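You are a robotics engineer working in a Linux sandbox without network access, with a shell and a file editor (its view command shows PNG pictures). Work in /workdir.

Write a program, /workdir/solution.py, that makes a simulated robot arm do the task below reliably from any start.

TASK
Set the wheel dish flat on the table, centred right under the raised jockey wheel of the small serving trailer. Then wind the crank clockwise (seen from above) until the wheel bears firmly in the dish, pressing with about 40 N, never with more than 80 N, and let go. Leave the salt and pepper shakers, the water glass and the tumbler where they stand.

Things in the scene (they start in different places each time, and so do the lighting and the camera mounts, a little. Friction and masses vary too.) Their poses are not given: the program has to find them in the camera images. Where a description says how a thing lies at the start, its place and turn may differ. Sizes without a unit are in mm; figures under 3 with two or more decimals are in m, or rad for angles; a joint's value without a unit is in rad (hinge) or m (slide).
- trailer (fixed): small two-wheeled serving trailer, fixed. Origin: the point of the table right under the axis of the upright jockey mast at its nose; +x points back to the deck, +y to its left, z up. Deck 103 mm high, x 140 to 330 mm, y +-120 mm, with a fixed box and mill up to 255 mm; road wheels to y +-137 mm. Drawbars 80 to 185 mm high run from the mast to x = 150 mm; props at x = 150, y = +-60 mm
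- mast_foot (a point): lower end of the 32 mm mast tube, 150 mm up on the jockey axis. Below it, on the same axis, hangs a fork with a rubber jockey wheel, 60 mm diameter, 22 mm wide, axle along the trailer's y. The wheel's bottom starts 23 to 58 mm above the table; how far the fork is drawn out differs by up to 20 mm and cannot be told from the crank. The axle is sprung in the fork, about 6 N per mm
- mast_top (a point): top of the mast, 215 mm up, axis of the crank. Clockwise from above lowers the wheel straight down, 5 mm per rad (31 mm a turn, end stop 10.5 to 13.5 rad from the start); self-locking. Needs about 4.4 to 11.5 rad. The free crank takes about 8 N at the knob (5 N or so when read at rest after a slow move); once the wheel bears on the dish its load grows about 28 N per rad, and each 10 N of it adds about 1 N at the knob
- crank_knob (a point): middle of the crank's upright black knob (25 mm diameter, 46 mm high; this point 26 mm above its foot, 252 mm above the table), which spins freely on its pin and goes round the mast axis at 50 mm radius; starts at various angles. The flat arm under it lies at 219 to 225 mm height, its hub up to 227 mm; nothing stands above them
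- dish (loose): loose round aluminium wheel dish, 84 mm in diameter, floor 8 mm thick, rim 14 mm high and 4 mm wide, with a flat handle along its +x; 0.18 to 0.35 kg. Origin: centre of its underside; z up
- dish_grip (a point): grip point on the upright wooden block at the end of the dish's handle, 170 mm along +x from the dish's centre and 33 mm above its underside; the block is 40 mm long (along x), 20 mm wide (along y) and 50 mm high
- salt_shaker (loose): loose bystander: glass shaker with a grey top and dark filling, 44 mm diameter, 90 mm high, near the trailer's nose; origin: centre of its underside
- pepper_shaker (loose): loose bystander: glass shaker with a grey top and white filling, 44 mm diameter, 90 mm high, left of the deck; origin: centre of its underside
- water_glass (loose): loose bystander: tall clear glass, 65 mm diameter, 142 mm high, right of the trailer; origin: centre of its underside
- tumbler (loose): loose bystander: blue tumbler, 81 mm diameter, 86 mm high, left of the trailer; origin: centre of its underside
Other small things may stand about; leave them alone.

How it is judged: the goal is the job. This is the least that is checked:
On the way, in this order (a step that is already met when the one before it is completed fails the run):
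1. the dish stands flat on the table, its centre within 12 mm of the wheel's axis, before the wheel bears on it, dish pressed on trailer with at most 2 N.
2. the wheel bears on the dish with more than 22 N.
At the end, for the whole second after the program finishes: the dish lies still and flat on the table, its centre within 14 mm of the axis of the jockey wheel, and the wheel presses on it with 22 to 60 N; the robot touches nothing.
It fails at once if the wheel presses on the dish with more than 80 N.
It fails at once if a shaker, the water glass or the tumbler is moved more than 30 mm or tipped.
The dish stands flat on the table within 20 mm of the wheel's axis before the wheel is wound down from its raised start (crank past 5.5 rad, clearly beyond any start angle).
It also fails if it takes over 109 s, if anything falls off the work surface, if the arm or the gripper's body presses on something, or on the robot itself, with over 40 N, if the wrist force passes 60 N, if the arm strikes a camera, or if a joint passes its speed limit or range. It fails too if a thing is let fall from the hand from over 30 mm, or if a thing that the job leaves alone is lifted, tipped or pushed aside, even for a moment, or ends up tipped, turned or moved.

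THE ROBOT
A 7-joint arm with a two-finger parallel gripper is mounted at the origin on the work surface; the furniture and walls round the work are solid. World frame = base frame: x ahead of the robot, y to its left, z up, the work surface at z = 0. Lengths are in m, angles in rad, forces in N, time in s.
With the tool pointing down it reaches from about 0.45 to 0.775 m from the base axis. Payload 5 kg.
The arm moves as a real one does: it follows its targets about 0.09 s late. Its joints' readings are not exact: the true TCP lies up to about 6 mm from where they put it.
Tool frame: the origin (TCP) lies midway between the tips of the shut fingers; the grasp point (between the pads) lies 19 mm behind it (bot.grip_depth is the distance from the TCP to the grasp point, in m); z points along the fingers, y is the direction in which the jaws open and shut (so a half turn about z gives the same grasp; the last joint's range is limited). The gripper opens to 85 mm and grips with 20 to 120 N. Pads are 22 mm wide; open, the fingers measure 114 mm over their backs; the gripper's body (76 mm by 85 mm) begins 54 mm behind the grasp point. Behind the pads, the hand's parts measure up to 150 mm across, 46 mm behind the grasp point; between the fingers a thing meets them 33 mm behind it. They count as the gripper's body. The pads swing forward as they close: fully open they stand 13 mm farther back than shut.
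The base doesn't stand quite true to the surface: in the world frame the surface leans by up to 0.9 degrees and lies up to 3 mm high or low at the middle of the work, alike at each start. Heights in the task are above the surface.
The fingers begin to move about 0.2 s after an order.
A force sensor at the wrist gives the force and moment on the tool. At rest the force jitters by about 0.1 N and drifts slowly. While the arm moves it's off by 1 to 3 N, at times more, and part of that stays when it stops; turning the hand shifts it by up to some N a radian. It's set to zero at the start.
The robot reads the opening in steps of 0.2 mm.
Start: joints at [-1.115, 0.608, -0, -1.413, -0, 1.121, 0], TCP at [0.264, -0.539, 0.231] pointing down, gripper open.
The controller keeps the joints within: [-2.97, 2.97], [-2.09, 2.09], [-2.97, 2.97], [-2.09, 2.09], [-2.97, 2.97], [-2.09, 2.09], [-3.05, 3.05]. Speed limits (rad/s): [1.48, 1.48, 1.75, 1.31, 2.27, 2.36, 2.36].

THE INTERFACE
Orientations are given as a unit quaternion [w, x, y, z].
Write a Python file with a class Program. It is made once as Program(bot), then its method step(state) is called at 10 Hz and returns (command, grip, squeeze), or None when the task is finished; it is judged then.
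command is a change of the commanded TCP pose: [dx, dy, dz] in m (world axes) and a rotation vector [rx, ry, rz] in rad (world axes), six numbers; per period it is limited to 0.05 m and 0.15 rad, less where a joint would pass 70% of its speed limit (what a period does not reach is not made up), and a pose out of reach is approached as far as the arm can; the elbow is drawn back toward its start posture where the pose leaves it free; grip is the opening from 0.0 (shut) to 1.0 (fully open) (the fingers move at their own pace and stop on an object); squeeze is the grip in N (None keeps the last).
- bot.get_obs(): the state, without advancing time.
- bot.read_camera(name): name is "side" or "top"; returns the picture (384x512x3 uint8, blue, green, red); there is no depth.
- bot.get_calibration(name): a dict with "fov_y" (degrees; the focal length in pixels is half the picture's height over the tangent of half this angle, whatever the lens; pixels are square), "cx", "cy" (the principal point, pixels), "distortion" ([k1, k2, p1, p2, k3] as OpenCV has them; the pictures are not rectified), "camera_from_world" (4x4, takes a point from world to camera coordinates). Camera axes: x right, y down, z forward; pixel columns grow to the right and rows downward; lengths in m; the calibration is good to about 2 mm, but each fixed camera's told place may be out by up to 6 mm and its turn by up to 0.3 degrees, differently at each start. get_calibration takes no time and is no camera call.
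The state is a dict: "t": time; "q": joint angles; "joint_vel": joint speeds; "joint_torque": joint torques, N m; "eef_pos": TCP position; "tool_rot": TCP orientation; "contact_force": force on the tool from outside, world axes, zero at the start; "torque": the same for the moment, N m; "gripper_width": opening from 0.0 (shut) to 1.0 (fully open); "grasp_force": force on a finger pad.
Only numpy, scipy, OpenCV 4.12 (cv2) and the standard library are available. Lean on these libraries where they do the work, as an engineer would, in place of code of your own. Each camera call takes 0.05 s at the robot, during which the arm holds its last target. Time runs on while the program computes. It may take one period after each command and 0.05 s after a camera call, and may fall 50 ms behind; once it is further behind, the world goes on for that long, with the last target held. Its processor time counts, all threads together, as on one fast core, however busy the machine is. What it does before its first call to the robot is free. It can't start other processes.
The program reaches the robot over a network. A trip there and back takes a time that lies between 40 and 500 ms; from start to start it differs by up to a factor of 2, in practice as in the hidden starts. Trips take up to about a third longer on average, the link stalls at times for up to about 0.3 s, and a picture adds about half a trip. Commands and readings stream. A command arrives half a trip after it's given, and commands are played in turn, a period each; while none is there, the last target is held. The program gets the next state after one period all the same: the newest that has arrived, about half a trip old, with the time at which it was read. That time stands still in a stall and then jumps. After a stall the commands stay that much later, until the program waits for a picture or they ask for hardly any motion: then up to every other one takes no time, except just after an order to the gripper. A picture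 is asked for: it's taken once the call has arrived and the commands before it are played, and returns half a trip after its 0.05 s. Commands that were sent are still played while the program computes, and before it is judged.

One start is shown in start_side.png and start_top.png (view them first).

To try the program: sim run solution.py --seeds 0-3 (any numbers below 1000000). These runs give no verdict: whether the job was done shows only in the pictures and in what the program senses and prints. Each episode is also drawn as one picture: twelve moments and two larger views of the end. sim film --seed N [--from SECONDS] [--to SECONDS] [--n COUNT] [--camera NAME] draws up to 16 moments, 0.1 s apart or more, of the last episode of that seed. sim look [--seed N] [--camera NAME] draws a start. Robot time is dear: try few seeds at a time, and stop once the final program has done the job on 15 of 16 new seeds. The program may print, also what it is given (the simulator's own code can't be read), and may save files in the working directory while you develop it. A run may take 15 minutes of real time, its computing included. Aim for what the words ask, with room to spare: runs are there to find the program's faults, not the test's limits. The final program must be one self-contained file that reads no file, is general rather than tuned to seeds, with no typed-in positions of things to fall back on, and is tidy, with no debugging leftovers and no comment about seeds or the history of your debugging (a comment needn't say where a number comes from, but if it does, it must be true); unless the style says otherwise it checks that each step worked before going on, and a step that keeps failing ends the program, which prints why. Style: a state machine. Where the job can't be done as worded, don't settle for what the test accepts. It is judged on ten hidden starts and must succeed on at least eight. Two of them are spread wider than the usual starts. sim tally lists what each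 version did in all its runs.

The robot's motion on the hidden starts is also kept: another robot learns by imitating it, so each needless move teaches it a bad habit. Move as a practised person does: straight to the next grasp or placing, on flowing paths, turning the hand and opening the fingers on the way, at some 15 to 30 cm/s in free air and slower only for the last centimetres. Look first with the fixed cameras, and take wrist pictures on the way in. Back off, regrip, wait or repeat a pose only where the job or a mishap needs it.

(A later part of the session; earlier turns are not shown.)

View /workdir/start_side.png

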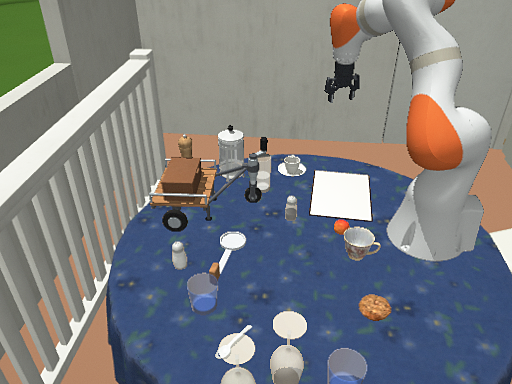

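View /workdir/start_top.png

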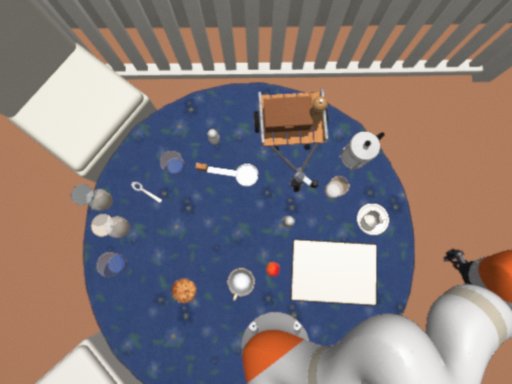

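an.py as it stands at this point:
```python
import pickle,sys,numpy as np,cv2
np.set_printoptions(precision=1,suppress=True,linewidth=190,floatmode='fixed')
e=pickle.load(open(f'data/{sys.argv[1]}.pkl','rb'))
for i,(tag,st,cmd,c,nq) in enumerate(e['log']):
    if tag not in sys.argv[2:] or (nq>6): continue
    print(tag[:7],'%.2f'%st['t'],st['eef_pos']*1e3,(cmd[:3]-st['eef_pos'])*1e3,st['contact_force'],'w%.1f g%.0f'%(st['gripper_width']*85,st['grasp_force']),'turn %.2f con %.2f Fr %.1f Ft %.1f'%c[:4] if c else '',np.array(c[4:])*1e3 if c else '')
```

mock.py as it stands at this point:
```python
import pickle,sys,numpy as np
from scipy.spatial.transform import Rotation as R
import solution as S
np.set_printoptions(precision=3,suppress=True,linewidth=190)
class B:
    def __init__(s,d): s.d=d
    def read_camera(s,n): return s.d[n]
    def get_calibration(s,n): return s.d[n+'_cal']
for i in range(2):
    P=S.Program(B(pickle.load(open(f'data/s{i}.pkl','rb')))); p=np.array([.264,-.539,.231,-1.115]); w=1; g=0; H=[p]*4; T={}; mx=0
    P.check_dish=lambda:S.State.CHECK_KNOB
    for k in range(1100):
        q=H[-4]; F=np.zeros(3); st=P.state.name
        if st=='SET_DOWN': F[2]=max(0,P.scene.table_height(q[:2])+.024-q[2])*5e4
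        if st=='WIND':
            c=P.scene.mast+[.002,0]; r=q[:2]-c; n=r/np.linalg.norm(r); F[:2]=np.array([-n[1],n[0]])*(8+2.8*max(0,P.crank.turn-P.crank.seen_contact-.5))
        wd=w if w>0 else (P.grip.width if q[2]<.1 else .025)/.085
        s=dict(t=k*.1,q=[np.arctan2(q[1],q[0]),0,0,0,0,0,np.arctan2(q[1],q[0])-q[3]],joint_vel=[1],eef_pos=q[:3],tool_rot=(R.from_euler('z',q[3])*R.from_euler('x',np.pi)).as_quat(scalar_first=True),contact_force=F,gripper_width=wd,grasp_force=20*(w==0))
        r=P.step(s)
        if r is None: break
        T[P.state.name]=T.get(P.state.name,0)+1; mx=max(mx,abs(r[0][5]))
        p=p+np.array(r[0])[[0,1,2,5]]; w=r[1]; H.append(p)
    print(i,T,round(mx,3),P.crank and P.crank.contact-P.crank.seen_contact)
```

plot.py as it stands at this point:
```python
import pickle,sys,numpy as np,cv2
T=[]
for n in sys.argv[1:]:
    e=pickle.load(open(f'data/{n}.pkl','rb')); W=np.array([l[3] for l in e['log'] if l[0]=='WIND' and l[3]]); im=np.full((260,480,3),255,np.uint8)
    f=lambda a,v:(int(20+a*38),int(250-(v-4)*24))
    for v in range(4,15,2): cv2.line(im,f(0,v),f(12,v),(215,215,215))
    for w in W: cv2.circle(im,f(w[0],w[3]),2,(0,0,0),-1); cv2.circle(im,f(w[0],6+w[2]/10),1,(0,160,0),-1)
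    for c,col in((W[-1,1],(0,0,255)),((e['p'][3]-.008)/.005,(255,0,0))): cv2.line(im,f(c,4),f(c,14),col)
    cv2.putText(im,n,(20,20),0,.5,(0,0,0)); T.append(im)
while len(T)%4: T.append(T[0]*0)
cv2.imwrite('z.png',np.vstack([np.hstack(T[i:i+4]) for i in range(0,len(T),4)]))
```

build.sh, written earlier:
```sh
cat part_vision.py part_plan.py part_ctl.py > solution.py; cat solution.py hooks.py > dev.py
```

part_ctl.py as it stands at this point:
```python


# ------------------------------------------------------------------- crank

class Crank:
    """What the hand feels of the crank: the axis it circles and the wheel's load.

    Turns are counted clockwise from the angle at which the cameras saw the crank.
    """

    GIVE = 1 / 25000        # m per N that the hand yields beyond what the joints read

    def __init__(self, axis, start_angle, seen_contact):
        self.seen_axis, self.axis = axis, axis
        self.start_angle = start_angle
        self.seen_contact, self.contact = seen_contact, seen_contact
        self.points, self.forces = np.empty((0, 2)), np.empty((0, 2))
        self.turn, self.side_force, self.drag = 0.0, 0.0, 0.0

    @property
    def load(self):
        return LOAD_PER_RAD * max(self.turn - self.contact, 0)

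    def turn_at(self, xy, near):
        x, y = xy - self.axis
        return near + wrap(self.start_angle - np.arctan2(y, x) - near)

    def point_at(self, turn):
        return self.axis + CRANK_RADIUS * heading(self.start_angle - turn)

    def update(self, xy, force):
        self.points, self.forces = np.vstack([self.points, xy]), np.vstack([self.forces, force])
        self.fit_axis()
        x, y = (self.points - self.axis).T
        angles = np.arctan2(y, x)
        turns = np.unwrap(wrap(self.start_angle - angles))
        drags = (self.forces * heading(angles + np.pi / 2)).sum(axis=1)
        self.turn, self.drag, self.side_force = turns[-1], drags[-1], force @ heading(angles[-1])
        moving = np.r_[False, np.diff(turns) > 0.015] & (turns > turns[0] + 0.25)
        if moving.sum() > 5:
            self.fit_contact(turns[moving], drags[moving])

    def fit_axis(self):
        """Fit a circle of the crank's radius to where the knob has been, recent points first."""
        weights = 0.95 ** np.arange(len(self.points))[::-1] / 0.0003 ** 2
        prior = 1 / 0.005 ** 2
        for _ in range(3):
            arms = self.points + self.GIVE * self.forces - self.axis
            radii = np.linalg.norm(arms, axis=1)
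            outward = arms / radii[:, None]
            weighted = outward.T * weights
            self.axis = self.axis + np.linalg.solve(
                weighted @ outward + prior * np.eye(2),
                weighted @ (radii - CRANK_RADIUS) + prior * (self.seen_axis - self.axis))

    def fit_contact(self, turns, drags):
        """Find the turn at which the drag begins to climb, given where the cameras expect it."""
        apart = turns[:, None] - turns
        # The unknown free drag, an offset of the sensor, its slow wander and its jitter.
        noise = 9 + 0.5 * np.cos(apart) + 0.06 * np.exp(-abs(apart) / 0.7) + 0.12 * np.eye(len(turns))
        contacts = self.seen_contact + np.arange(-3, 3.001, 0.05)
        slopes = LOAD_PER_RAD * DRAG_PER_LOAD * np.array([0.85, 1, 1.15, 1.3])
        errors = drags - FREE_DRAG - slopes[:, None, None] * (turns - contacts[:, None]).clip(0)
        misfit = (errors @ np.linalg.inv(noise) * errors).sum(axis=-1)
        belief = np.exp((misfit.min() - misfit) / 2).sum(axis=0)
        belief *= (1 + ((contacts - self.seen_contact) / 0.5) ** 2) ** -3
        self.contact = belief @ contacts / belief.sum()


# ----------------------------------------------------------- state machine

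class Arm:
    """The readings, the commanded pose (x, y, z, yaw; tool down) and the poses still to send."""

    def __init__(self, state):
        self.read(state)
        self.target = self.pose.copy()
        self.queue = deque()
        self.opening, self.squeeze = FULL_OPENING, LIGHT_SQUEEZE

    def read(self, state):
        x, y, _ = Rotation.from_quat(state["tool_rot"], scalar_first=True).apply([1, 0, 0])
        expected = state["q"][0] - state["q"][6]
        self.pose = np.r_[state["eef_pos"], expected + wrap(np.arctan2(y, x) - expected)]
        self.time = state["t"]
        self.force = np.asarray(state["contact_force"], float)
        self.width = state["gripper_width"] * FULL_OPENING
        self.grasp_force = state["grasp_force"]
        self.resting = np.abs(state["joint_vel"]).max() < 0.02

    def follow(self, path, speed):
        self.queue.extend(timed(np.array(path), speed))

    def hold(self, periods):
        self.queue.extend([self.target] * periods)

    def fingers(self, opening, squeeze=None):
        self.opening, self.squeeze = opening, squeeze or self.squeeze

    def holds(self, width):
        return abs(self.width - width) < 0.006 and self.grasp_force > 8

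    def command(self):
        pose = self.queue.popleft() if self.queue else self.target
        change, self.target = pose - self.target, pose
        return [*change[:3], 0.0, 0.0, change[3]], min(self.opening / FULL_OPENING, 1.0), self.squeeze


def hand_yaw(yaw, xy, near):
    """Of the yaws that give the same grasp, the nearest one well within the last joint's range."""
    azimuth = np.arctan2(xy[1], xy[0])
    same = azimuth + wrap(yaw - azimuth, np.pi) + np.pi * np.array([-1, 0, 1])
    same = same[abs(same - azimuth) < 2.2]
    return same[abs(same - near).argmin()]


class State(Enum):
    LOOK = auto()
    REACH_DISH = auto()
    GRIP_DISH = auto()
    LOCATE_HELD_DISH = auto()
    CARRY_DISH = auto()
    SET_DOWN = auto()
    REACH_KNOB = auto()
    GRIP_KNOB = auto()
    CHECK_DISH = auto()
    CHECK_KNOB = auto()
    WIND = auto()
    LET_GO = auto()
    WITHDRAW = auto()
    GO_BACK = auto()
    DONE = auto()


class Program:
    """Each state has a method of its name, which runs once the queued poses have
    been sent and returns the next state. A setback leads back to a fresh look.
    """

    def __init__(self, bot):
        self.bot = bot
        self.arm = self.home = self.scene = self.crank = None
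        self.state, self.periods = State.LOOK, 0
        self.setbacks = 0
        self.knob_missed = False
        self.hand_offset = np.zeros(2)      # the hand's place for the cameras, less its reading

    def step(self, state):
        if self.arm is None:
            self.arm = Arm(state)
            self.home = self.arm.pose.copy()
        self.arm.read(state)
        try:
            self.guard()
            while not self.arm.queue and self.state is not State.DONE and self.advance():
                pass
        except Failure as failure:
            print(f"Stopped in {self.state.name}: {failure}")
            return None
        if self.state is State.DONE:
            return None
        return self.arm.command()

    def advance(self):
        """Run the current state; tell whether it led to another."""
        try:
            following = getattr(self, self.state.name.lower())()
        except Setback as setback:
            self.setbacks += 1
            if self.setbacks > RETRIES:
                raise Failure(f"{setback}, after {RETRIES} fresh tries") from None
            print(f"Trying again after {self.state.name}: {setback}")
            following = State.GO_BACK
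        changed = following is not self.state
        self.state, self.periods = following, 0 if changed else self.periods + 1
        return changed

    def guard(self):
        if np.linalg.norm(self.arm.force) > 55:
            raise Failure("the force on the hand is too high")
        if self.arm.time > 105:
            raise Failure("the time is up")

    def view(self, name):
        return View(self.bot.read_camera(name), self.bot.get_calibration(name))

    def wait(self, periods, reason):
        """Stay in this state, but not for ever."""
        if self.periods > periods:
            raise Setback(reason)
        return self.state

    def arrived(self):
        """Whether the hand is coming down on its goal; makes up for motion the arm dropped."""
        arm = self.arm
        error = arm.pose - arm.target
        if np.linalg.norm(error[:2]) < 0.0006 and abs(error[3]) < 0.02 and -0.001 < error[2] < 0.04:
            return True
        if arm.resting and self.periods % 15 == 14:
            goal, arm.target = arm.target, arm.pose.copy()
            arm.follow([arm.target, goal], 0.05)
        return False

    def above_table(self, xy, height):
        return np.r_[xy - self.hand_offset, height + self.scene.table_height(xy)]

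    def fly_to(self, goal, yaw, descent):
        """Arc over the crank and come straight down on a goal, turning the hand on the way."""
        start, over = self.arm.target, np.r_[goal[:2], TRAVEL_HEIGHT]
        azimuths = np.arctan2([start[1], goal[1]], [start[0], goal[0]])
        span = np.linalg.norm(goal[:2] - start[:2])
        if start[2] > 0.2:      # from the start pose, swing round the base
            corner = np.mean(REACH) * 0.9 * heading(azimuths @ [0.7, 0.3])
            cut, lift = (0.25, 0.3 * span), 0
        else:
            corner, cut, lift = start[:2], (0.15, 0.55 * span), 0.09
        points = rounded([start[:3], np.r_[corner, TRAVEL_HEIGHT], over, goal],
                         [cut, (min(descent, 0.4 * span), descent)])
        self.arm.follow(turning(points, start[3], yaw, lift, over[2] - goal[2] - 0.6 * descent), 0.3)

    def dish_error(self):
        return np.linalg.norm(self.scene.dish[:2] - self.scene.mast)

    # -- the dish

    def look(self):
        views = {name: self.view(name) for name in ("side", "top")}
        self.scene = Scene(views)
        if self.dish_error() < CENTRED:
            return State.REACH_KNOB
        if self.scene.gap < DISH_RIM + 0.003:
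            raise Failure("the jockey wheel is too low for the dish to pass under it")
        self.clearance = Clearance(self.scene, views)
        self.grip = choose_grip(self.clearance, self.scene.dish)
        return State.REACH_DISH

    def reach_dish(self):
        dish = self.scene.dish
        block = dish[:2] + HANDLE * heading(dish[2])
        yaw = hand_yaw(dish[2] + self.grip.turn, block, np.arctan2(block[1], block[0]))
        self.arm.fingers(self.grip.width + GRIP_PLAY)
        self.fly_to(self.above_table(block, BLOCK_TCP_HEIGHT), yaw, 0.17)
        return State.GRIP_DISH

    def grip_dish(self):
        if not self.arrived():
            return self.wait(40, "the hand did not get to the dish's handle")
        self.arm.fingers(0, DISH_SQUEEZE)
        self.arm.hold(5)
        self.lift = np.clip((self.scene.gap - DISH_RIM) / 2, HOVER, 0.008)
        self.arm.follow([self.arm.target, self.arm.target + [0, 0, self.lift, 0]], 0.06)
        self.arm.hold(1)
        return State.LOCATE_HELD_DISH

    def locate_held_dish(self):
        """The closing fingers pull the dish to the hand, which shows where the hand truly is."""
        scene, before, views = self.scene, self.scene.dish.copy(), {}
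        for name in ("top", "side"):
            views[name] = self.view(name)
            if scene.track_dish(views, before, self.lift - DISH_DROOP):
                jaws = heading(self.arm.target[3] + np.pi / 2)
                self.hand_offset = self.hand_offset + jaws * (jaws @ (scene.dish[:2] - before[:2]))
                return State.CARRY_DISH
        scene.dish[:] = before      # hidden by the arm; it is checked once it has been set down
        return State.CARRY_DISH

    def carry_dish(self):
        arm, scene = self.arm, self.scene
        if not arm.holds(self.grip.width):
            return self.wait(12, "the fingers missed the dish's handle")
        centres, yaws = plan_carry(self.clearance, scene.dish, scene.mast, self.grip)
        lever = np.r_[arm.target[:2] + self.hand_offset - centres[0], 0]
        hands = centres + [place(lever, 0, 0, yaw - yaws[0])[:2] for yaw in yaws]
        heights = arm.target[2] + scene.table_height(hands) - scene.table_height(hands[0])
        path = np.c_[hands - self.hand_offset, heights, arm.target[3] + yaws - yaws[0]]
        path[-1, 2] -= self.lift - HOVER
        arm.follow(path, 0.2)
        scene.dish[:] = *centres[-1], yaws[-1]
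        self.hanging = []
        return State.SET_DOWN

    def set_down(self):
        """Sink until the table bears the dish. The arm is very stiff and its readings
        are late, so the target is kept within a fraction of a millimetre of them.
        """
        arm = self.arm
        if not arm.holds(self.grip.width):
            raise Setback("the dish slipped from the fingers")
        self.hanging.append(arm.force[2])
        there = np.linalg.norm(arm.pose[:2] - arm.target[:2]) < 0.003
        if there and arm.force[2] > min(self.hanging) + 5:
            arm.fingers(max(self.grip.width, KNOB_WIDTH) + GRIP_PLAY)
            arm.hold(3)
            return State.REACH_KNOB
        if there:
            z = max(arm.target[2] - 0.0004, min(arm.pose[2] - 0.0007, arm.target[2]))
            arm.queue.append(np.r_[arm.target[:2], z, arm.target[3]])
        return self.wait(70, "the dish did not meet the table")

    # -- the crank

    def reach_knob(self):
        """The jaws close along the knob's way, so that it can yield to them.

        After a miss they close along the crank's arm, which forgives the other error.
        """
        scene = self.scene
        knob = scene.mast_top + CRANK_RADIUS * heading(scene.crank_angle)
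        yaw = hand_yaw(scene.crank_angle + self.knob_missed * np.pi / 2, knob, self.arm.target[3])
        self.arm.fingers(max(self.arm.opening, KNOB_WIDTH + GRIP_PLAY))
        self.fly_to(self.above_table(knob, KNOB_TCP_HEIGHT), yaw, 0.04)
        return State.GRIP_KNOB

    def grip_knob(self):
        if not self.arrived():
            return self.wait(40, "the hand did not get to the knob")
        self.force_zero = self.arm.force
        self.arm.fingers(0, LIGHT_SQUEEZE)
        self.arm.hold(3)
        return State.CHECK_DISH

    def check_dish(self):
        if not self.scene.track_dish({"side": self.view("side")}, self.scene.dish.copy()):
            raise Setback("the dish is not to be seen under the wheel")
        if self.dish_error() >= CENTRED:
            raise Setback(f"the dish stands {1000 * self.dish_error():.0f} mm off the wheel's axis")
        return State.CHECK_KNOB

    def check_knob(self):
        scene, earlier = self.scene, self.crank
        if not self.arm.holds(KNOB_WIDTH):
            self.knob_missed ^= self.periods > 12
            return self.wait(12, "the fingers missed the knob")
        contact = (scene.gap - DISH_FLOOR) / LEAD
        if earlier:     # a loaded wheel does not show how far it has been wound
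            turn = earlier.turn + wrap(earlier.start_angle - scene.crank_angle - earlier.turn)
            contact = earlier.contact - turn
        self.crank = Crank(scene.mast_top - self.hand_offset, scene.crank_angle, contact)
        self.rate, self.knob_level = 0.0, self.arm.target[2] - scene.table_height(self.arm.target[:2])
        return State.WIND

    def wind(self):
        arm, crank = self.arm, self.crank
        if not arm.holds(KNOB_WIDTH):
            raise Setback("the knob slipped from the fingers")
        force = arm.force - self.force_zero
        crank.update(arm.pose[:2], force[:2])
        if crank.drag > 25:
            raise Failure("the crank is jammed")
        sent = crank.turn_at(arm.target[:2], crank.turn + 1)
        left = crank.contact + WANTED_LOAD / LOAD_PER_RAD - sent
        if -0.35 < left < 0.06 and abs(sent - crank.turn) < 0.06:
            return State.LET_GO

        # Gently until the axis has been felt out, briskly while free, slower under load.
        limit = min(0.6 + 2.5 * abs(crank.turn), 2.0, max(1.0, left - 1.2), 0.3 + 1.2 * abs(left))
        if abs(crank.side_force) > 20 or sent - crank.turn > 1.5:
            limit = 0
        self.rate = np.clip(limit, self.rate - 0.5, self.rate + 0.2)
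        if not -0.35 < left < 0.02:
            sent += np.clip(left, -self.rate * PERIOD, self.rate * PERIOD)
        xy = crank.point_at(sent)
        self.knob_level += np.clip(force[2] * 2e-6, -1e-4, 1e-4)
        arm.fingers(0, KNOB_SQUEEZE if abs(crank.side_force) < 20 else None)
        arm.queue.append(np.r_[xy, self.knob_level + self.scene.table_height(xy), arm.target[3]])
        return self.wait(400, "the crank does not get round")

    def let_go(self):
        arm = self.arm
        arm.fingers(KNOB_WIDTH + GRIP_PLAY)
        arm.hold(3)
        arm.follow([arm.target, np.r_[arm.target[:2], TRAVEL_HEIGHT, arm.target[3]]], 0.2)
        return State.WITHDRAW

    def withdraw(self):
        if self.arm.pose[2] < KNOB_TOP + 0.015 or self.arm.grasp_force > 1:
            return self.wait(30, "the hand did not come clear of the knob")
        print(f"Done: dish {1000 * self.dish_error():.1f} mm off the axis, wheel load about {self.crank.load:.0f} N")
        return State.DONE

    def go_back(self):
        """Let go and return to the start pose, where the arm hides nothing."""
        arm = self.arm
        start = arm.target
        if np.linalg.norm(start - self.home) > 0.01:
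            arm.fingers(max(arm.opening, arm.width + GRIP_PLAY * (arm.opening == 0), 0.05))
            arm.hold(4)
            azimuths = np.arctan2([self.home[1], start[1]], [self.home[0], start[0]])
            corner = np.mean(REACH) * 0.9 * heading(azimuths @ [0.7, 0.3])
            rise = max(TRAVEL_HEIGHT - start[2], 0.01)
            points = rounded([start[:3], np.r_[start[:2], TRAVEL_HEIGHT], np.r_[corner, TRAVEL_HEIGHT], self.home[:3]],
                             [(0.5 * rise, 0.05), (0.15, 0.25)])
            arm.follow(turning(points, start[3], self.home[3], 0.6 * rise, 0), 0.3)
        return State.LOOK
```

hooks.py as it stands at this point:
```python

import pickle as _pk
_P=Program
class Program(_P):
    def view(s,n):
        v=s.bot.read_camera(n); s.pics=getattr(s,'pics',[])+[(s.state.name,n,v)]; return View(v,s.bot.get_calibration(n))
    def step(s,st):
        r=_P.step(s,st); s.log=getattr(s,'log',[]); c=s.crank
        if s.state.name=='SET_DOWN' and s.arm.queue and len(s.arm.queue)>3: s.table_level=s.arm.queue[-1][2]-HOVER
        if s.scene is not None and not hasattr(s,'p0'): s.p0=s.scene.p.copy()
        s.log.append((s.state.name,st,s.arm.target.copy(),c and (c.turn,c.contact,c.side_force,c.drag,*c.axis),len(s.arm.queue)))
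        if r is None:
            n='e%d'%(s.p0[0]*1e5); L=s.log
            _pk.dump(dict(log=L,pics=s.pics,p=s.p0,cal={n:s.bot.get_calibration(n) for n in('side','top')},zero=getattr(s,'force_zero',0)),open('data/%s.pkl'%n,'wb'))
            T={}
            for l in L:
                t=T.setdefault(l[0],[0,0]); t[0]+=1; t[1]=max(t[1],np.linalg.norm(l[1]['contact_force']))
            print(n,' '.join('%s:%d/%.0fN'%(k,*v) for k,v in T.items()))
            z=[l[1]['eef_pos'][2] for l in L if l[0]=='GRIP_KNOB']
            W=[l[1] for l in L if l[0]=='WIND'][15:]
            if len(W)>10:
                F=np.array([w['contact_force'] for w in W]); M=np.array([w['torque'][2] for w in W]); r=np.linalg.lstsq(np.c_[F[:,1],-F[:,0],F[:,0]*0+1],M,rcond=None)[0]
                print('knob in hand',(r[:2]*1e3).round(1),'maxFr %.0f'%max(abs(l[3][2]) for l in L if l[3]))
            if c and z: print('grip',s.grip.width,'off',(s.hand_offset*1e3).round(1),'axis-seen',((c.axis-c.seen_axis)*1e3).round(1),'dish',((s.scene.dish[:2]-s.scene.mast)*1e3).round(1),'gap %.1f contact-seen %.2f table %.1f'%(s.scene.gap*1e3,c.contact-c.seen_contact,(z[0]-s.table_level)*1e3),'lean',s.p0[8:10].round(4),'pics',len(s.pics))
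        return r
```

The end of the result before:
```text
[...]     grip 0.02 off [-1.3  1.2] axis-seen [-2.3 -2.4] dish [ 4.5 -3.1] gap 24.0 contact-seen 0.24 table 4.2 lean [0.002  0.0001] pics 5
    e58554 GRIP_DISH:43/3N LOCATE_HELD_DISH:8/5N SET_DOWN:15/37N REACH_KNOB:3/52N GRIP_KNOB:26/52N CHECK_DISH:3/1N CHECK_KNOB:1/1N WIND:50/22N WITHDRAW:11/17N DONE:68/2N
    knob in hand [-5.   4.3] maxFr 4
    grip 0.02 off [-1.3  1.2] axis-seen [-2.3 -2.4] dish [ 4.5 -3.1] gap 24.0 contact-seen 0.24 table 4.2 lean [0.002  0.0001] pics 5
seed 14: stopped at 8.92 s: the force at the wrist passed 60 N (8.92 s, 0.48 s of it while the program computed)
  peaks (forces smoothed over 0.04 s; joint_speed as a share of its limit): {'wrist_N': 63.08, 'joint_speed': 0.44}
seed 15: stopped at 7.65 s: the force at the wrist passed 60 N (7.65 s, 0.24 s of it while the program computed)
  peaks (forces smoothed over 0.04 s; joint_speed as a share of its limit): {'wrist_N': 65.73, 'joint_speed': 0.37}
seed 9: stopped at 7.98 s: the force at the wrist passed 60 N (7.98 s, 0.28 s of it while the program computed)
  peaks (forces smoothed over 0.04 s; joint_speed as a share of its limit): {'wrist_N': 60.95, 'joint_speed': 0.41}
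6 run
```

```bash
cd /workdir; python3 an.py e58554 SET_DOWN REACH_KNOB WITHDRAW DONE | cut -c1-110 | awk 'NR<26 || NR%8==0'; ls pics; sim tally | cut -c1-250
```

```text
SET_DOW 6.77 [676.1 201.9  24.3] [ -8.5 -53.3  -0.1] [0.6 1.7 1.2] w18.8 g89  
SET_DOW 6.78 [675.7 199.0  24.3] [-11.1 -68.6  -0.1] [1.8 1.0 1.4] w18.8 g89  
SET_DOW 6.97 [671.2 168.8  24.2] [ -9.5 -54.9  -0.0] [-0.3 -4.8 -0.8] w18.8 g89  
SET_DOW 7.06 [670.4 165.1  24.2] [-10.5 -61.8  -0.1] [1.5 5.2 0.7] w18.8 g89  
SET_DOW 7.16 [667.9 150.5  24.2] [ -9.1 -53.1  -0.0] [0.4 2.1 0.3] w18.8 g89  
SET_DOW 7.26 [665.0 132.4  24.2] [ -7.1 -40.0  -1.7] [0.2 0.6 0.9] w18.8 g89  
SET_DOW 7.37 [662.0 115.0  24.2] [ -4.6 -25.3  -3.0] [ 0.4 -1.3  0.4] w18.8 g89  
SET_DOW 7.46 [660.2 104.8  24.2] [ -2.8 -15.0  -3.0] [ 0.1 -0.6  1.0] w18.8 g89  
SET_DOW 7.57 [658.9  97.7  24.0] [-1.5 -7.9 -2.8] [0.2 0.3 1.7] w18.8 g89  
SET_DOW 7.67 [658.9  93.4  23.6] [-1.5 -3.6 -2.4] [ 0.4  7.5 35.8] w18.8 g93  
REACH_K 7.76 [659.2  91.4  23.4] [-1.8 -1.6 -2.2] [ 0.4 10.4 51.2] w18.8 g96  
REACH_K 7.87 [659.2  91.0  23.4] [-1.8 -1.2 -2.2] [ 0.1 11.3 50.8] w18.8 g96  
REACH_K 7.96 [659.2  91.0  23.4] [-1.8 -1.2 -2.2] [ 0.1 10.9 51.0] w18.8 g96  
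WITHDRA 16.78 [545.0 -96.7 243.6] [-0.4  0.7 12.4] [ 8.5 -9.7 -9.4] w23.7 g38 turn 4.82 con 3.44 Fr -0.8 Ft 12
WITHDRA 16.89 [545.0 -96.7 243.6] [-0.4  0.7 27.9] [  8.8  -9.1 -11.4] w24.3 g21 turn 4.82 con 3.44 Fr -0.8 Ft
WITHDRA 17.00 [544.6 -96.0 243.7] [ 0.0  0.0 45.1] [ 0.7 -0.1  0.2] w39.4 g0 turn 4.82 con 3.44 Fr -0.8 Ft 12.
WITHDRA 17.10 [544.6 -96.0 245.0] [ 0.1 -0.0 55.1] [ 0.4  0.2 -0.6] w53.9 g0 turn 4.82 con 3.44 Fr -0.8 Ft 12.
WITHDRA 17.19 [544.5 -95.9 250.0] [ 0.1 -0.0 56.3] [-0.3  0.3 -0.8] w55.1 g0 turn 4.82 con 3.44 Fr -0.8 Ft 12.
WITHDRA 17.30 [544.5 -95.9 262.4] [ 0.1 -0.0 49.5] [ 0.6  0.5 -0.8] w55.1 g0 turn 4.82 con 3.44 Fr -0.8 Ft 12.
WITHDRA 17.39 [544.6 -96.0 277.0] [-0.0 -0.0 38.0] [ 0.8 -0.0 -0.6] w55.1 g0 turn 4.82 con 3.44 Fr -0.8 Ft 12.
DONE 17.50 [544.8 -96.0 293.0] [-0.1  0.0 22.0] [ 0.1 -0.1  0.1] w55.1 g0 turn 4.82 con 3.44 Fr -0.8 Ft 12.6 [
DONE 17.60 [544.7 -96.0 302.3] [-0.1  0.0 12.7] [0.5 0.1 0.2] w55.1 g0 turn 4.82 con 3.44 Fr -0.8 Ft 12.6 [584
DONE 17.65 [544.7 -96.0 305.6] [-0.1  0.0  9.4] [0.1 0.2 0.5] w55.1 g0 turn 4.82 con 3.44 Fr -0.8 Ft 12.6 [584
DONE 17.78 [544.7 -96.0 312.4] [-0.1  0.0  2.6] [ 0.5 -0.5 -0.1] w55.1 g0 turn 4.82 con 3.44 Fr -0.8 Ft 12.6 [
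DONE 17.88 [543.5 -97.3 313.4] [1.1 1.3 1.6] [1.1 1.1 1.5] w55.1 g0 turn 4.82 con 3.44 Fr -0.8 Ft 12.6 [584.1 
DONE 18.60 [ 507.7 -132.9  278.0] [36.9 37.0 37.0] [ 0.6 -0.2 -0.7] w0.4 g0 turn 4.82 con 3.44 Fr -0.8 Ft 12.6
DONE 19.40 [ 467.7 -172.9  238.1] [76.9 76.9 76.9] [0.4 0.8 0.0] w0.4 g0 turn 4.82 con 3.44 Fr -0.8 Ft 12.6 [5
DONE 20.19 [ 428.2 -212.4  198.5] [116.4 116.5 116.5] [-0.1 -0.5  0.3] w0.4 g0 turn 4.82 con 3.44 Fr -0.8 Ft 1
DONE 21.00 [ 388.8 -253.4  158.4] [155.8 157.4 156.6] [ 0.2  0.0 -0.3] w0.4 g0 turn 4.82 con 3.44 Fr -0.8 Ft 1
DONE 21.80 [ 370.1 -307.9  122.9] [174.5 211.9 192.1] [0.5 0.3 0.1] w0.4 g0 turn 4.82 con 3.44 Fr -0.8 Ft 12.6
DONE 22.58 [ 346.5 -355.9   87.6] [198.1 259.9 227.4] [-0.1  0.8  0.4] w0.4 g0 turn 4.82 con 3.44 Fr -0.8 Ft 1
DONE 23.40 [ 312.4 -404.0   46.6] [232.2 308.0 268.4] [ 0.2  0.3 -0.8] w0.4 g0 turn 4.82 con 3.44 Fr -0.8 Ft 1
DONE 24.19 [ 273.3 -444.2    6.9] [271.3 348.2 308.1] [-0.0  0.4  0.0] w0.4 g0 turn 4.82 con 3.44 Fr -0.8 Ft 1
film_24_0.png
film_24_1.png
film_28_2.png
film_28_3.png
film_28_4.png
film_28_5.png
film_34_11.png
film_34_13.png
film_34_14.png
film_34_15.png
film_34_6.png
film_34_9.png
look_1.png
version 1, cap.py: 4 runs, on seeds 0-3; peak wrist force 0 N, highest fall 0 mm, largest shift of a thing to be left alone 0 mm
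version 2, cap.py: 16 runs, on seeds 0-15; peak wrist force 0 N, highest fall 0 mm, largest shift of a thing to be left alone 1 mm
version 3, dev.py: 2 runs, on seeds 0-1; peak wrist force 0 N, highest fall 0 mm, largest shift of a thing to be left alone 0 mm
version 4, dev.py: 2 runs, on seeds 0-1; peak wrist force 49 N, highest fall 0 mm, largest shift of a thing to be left alone 0 mm
version 5, dev.py: 4 runs, on seeds 2-5; peak wrist force 24 N, highest fall 0 mm, largest shift of a thing to be left alone 0 mm
version 6, dev.py: 6 runs, on seeds 6,9,11,13-15; peak wrist force 66 N, highest fall 0 mm, largest shift of a thing to be left alone 0 mm
The program as it stands hasn't run.
```

```bash
cd /workdir; sed -i 's/self.queue.extend(\[self.target\] \* periods)/self.queue.extend([self.queue[-1] if self.queue else self.target] * periods)/' part_ctl.py
sed -i 's/; r=np.linalg.lstsq/; k=np.linalg.lstsq/; s/(r\[:2\]\*1e3)/(k[:2]*1e3)/' hooks.py; echo "    assert P.state.name=='DONE'" >> mock.py
sh build.sh; OMP_NUM_THREADS=1 python3 mock.py && sim run dev.py --seeds 6,13,14 | grep -v drawn | head -40
```

```text
Done: dish 0.0 mm off the axis, wheel load about 39 N
0 {'GRIP_DISH': 45, 'LOCATE_HELD_DISH': 9, 'SET_DOWN': 33, 'REACH_KNOB': 3, 'GRIP_KNOB': 23, 'CHECK_DISH': 3, 'WIND': 59, 'WITHDRAW': 11} 0.046 0.5054589698922616
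Done: dish 0.0 mm off the axis, wheel load about 39 N
1 {'GRIP_DISH': 42, 'LOCATE_HELD_DISH': 9, 'SET_DOWN': 34, 'REACH_KNOB': 3, 'GRIP_KNOB': 23, 'CHECK_DISH': 3, 'WIND': 78, 'WITHDRAW': 11} 0.123 0.5291377517963181
seed 6: ran (22.5 s, 0.32 s of it while the program computed)
  peaks (forces smoothed over 0.04 s; joint_speed as a share of its limit): {'wrist_N': 18.31, 'joint_speed': 0.38}
  printed:
    Done: dish 0.1 mm off the axis, wheel load about 40 N
    e57238 GRIP_DISH:46/3N LOCATE_HELD_DISH:9/7N SET_DOWN:27/3N REACH_KNOB:3/9N GRIP_KNOB:22/9N CHECK_DISH:3/2N CHECK_KNOB:2/1N WIND:72/18N WITHDRAW:11/16N DONE:1/2N
    knob in hand [-4.6 -0.8] maxFr 5
    grip 0.04 off [-0. -0.] axis-seen [-0.   0.5] dish [ 0.1 -0. ] gap 44.1 contact-seen 0.30 table -0.5 lean [ 0.0082 -0.0003] pics 4
seed 13: ran (20.18 s, 0.31 s of it while the program computed)
  peaks (forces smoothed over 0.04 s; joint_speed as a share of its limit): {'wrist_N': 21.07, 'joint_speed': 0.47}
  printed:
    Done: dish 1.1 mm off the axis, wheel load about 39 N
    e58554 GRIP_DISH:43/3N LOCATE_HELD_DISH:8/5N SET_DOWN:28/7N REACH_KNOB:3/11N GRIP_KNOB:26/15N CHECK_DISH:3/2N CHECK_KNOB:1/1N WIND:48/21N WITHDRAW:11/17N DONE:1/1N
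    knob in hand [-2.3  2.4] maxFr 4
    grip 0.02 off [ 0.3 -0.2] axis-seen [-2.3 -2.3] dish [ 1.1 -0.2] gap 24.0 contact-seen 0.11 table -0.4 lean [0.002  0.0001] pics 5
seed 14: ran (22.3 s, 0.27 s of it while the program computed)
  peaks (forces smoothed over 0.04 s; joint_speed as a share of its limit): {'wrist_N': 32.9, 'joint_speed': 0.44}
  printed:
    Done: dish 3.6 mm off the axis, wheel load about 39 N
    e57450 GRIP_DISH:48/3N LOCATE_HELD_DISH:9/19N SET_DOWN:32/4N REACH_KNOB:3/32N GRIP_KNOB:23/33N CHECK_DISH:3/1N CHECK_KNOB:1/0N WIND:64/19N WITHDRAW:11/12N DONE:1/3N
    knob in hand [-4.  -4.5] maxFr 5
    grip 0.02 off [1.7 1.1] axis-seen [-0.1  0.2] dish [ 3.5 -1.1] gap 38.5 contact-seen 0.09 table 0.3 lean [ 0.0058 -0.0007] pics 4
3 run
```

```bash
cd /workdir; python3 an.py e57450 LOCATE_HELD_DISH CARRY_DISH SET_DOWN REACH_KNOB GRIP_KNOB| cut -c1-110;python3 an.py e57238 SET_DOWN REACH_KNOB | cut -c1-110;  python3 plot.py e57238 e58554 e57450
python3 - <<'E'
import pickle,numpy as np
np.set_printoptions(precision=4,suppress=True)
# plane of the knob's circle: where z would be at zero vertical force
for n in 'e50216 e47109 e63868 e54373 e57238 e58554 e57450'.split():
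    e=pickle.load(open(f'/workdir/data/{n}.pkl','rb')); W=[l[1] for l in e['log'] if l[0]=='WIND'][8:]
    P=np.array([w['eef_pos'] for w in W]); F=np.array([w['contact_force'][2] for w in W]); 
    A=np.c_[P[:,:2]-P[:,:2].mean(0),np.ones(len(P)),np.cumsum(F)]
    print(n,[np.linalg.lstsq(A[:,:3],P[:,2]+F/k,rcond=None)[0][:2] for k in (3e4,5e4)],F.std().round(1))
    L=e['log']; g=[l for l in L if l[0]=='LOCATE_HELD_DISH'][0][2]; r=[l for l in L if l[0]=='GRIP_KNOB'][0][1]['eef_pos']; print('    carry',r-g[:3])
E
```

View /workdir/z.png

```text
LOCATE_ 5.72 [346.2 423.0  24.0] [ 0.1  0.0 -1.6] [ 0.1  0.2 -0.5] w50.0 g0  
LOCATE_ 5.83 [346.2 423.0  22.5] [ 0.1  0.1 -0.1] [-0.0 -0.2 -0.4] w50.0 g0  
LOCATE_ 5.92 [346.3 423.0  22.4] [0.0 0.0 0.0] [ 0.2  0.0 -0.1] w46.5 g0  
LOCATE_ 6.03 [346.3 423.0  22.4] [0.0 0.0 1.9] [ 0.3  0.1 -0.0] w31.8 g0  
LOCATE_ 6.11 [346.3 423.0  22.4] [0.0 0.0 6.1] [-1.0 -0.3 19.4] w19.6 g32  
LOCATE_ 6.22 [346.4 423.3  22.7] [-0.2 -0.2  7.8] [0.4 0.5 5.7] w18.6 g87  
LOCATE_ 6.33 [346.3 423.0  23.5] [0.0 0.0 6.9] [-0.3 -0.1 -3.1] w18.6 g87  
SET_DOW 8.02 [424.2 262.9  30.9] [ 28.4 -58.5   0.3] [ 0.3  1.3 -2.0] w18.6 g88  
SET_DOW 8.11 [432.0 246.9  31.0] [ 29.1 -60.0   0.3] [ 0.2  0.4 -2.6] w18.6 g88  
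SET_DOW 8.21 [440.4 229.5  31.0] [ 28.8 -59.4   0.3] [ 0.2  0.8 -2.9] w18.6 g88  
SET_DOW 8.32 [449.6 210.6  31.1] [ 25.3 -52.1   0.2] [-0.1  0.1 -2.3] w18.6 g88  
SET_DOW 8.42 [458.1 193.1  31.1] [ 19.7 -40.6  -2.0] [-0.4 -0.6 -2.8] w18.6 g88  
SET_DOW 8.51 [465.6 177.6  31.2] [ 14.4 -29.7  -4.5] [ 1.0 -0.8 -2.9] w18.6 g88  
SET_DOW 8.62 [472.8 162.7  31.2] [  8.6 -17.5  -5.8] [ 0.9 -1.9 -2.3] w18.6 g88  
SET_DOW 8.71 [476.4 155.2  30.0] [  4.9 -10.0  -4.6] [ 0.9 -0.4 -2.1] w18.6 g88  
SET_DOW 8.80 [478.8 150.3  27.9] [ 2.6 -5.1 -2.5] [ 0.6  0.2 -2.7] w18.6 g87  
SET_DOW 8.90 [480.5 146.6  26.0] [ 0.8 -1.4 -0.7] [ 0.2 -0.4 -2.9] w18.6 g87  
SET_DOW 9.02 [481.2 145.2  25.3] [ 0.2 -0.0 -0.4] [ 0.2  0.7 -3.0] w18.6 g88  
SET_DOW 9.11 [481.2 145.2  25.3] [ 0.1  0.0 -0.7] [ 0.2  0.3 -2.9] w18.6 g88  
SET_DOW 9.22 [481.2 145.2  25.3] [ 0.1  0.0 -0.7] [ 0.1  0.4 -2.7] w18.6 g88  
SET_DOW 9.32 [481.2 145.2  25.0] [ 0.1  0.0 -0.7] [-0.2  0.1 -2.9] w18.6 g88  
SET_DOW 9.41 [481.2 145.2  24.7] [ 0.1  0.0 -0.7] [-0.1  0.5 -2.6] w18.6 g88  
SET_DOW 9.52 [481.2 145.2  24.5] [ 0.1  0.0 -0.7] [-0.1  0.1 -2.1] w18.6 g88  
SET_DOW 9.62 [481.3 145.2  24.3] [ 0.1 -0.0 -0.7] [-0.6  0.2 -1.7] w18.6 g88  
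SET_DOW 9.70 [481.3 145.2  24.1] [ 0.1 -0.0 -0.7] [-0.5  0.3 -1.1] w18.6 g88  
SET_DOW 9.82 [481.3 145.2  23.9] [ 0.0 -0.0 -0.7] [-1.1  0.5  1.6] w18.6 g88  
REACH_K 9.91 [481.3 145.2  23.8] [ 0.0 -0.0 -0.6] [-3.1  0.0  9.4] w18.6 g89  
REACH_K 9.99 [481.3 145.2  23.8] [ 0.0 -0.0 -0.6] [-5.3 -0.6 17.9] w18.6 g90  
REACH_K 10.11 [481.3 145.3  23.7] [-0.0 -0.1 -0.5] [-7.8 -0.9 30.6] w18.6 g92  
GRIP_KN 11.82 [507.5  64.8 312.3] [ 27.2 -86.4  -3.8] [1.0 0.4 1.0] w55.1 g0  
GRIP_KN 11.92 [516.3  37.3 314.7] [ 22.1 -70.4 -23.0] [-0.0  1.1 -0.1] w55.1 g0  
GRIP_KN 12.01 [524.3  12.0 314.9] [ 14.8 -47.2 -42.8] [ 0.1 -1.0  2.2] w55.1 g0  
GRIP_KN 12.12 [532.5 -13.6 310.4] [  6.6 -21.6 -51.5] [ 0.3 -2.0  3.0] w55.1 g0  
GRIP_KN 12.22 [537.2 -28.6 297.3] [  1.9  -6.6 -45.4] [ 1.2 -1.9  0.6] w55.1 g0  
GRIP_KN 12.32 [538.9 -34.3 279.0] [  0.2  -1.0 -33.0] [ 0.7 -0.3 -1.2] w55.1 g0  
GRIP_KN 12.39 [539.0 -35.1 267.1] [  0.1  -0.1 -24.3] [-0.3  0.5 -1.2] w55.1 g0  
SET_DOW 7.36 [552.9 295.0  31.7] [ -8.9 -58.2   0.0] [-0.9  0.3 -0.6] w38.6 g90  
SET_DOW 7.45 [550.3 277.8  31.7] [ -9.0 -59.8   0.0] [-1.2  0.2 -1.5] w38.6 g90  
SET_DOW 7.56 [547.2 257.4  31.7] [ -8.4 -57.0   0.0] [-1.2 -1.1 -2.9] w38.6 g90  
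SET_DOW 7.64 [544.8 241.8  31.7] [ -7.7 -53.0   0.0] [-0.1  0.0 -3.4] w38.6 g90  
SET_DOW 7.76 [541.7 219.9  31.6] [ -5.3 -37.2  -0.8] [-0.2 -1.0 -2.1] w38.6 g90  
SET_DOW 7.86 [539.2 202.7  31.6] [ -3.5 -24.6  -4.1] [-0.8 -1.4 -2.1] w38.6 g90  
SET_DOW 7.95 [537.6 191.2  31.6] [ -2.2 -15.6  -5.9] [-1.1 -2.1 -1.5] w38.6 g90  
SET_DOW 8.06 [536.5 183.4  30.6] [-1.1 -7.8 -5.0] [-0.8 -0.7 -1.8] w38.6 g90  
SET_DOW 8.16 [535.8 178.8  27.9] [-0.4 -3.2 -2.3] [-1.2 -0.5 -2.0] w38.6 g90  
SET_DOW 8.26 [535.4 176.1  26.0] [ 0.0 -0.5 -0.7] [-0.4 -0.8 -3.0] w38.6 g90  
SET_DOW 8.36 [535.3 175.6  25.6] [ 0.1  0.0 -0.7] [-1.0  0.0 -2.1] w38.6 g90  
SET_DOW 8.45 [535.4 175.6  25.6] [ 0.1  0.0 -0.7] [-0.7  0.2 -1.8] w38.6 g90  
SET_DOW 8.56 [535.4 175.6  25.3] [ 0.1 -0.0 -0.7] [-0.6  0.3 -2.0] w38.6 g90  
SET_DOW 8.66 [535.3 175.6  24.9] [ 0.1  0.0 -0.7] [-0.9  0.1 -2.0] w38.6 g90  
SET_DOW 8.75 [535.3 175.6  24.8] [ 0.1 -0.0 -0.7] [-0.9  0.2 -1.6] w38.6 g90  
SET_DOW 8.86 [535.4 175.6  24.5] [ 0.1 -0.0 -0.7] [-1.0  0.1 -1.8] w38.6 g90  
SET_DOW 8.94 [535.4 175.6  24.3] [ 0.1 -0.0 -0.7] [-0.6 -0.1 -2.1] w38.6 g90  
SET_DOW 9.06 [535.4 175.6  24.1] [ 0.0 -0.0 -0.7] [-1.1  0.3 -0.4] w38.6 g91  
SET_DOW 9.16 [535.4 175.6  23.8] [ 0.0 -0.0 -0.7] [-1.0  0.4  0.7] w38.6 g91  
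SET_DOW 9.26 [535.4 175.7  23.6] [-0.0 -0.0 -0.7] [-1.3  0.6  2.0] w38.6 g91  
REACH_K 9.34 [535.4 175.7  23.5] [-0.0 -0.0 -0.5] [-1.2  0.5  2.8] w38.6 g91  
REACH_K 9.44 [535.5 175.7  23.3] [-0.1 -0.0 -0.4] [-1.1  0.7  4.2] w38.6 g91  
REACH_K 9.56 [535.5 175.7  23.1] [-0.1 -0.0 -0.2] [-2.5  0.1  8.9] w38.6 g92  
e50216 [array([0.019, 0.001]), array([ 0.0158, -0.0002])] 9.2
    carry [-0.1038 -0.0593 -0.0018]
e47109 [array([0.0186, 0.0006]), array([ 0.0173, -0.0011])] 6.5
    carry [ 0.0633 -0.2735  0.0004]
e63868 [array([0.0185, 0.0015]), array([ 0.0151, -0.0006])] 9.9
    carry [ 0.0466 -0.0661  0.0009]
e54373 [array([ 0.0186, -0.0002]), array([ 0.0155, -0.0017])] 8.8
    carry [ 0.0037 -0.0928  0.0001]
e57238 [array([0.0186, 0.0016]), array([ 0.017, -0.   ])] 6.4
    carry [-0.0273 -0.1831 -0.0007]
e58554 [array([ 0.0188, -0.0004]), array([ 0.0155, -0.0026])] 10.0
    carry [-0.0234 -0.1371 -0.0005]
e57450 [array([0.0189, 0.0013]), array([ 0.0167, -0.0008])] 8.0
    carry [ 0.1351 -0.2778  0.0013]
```

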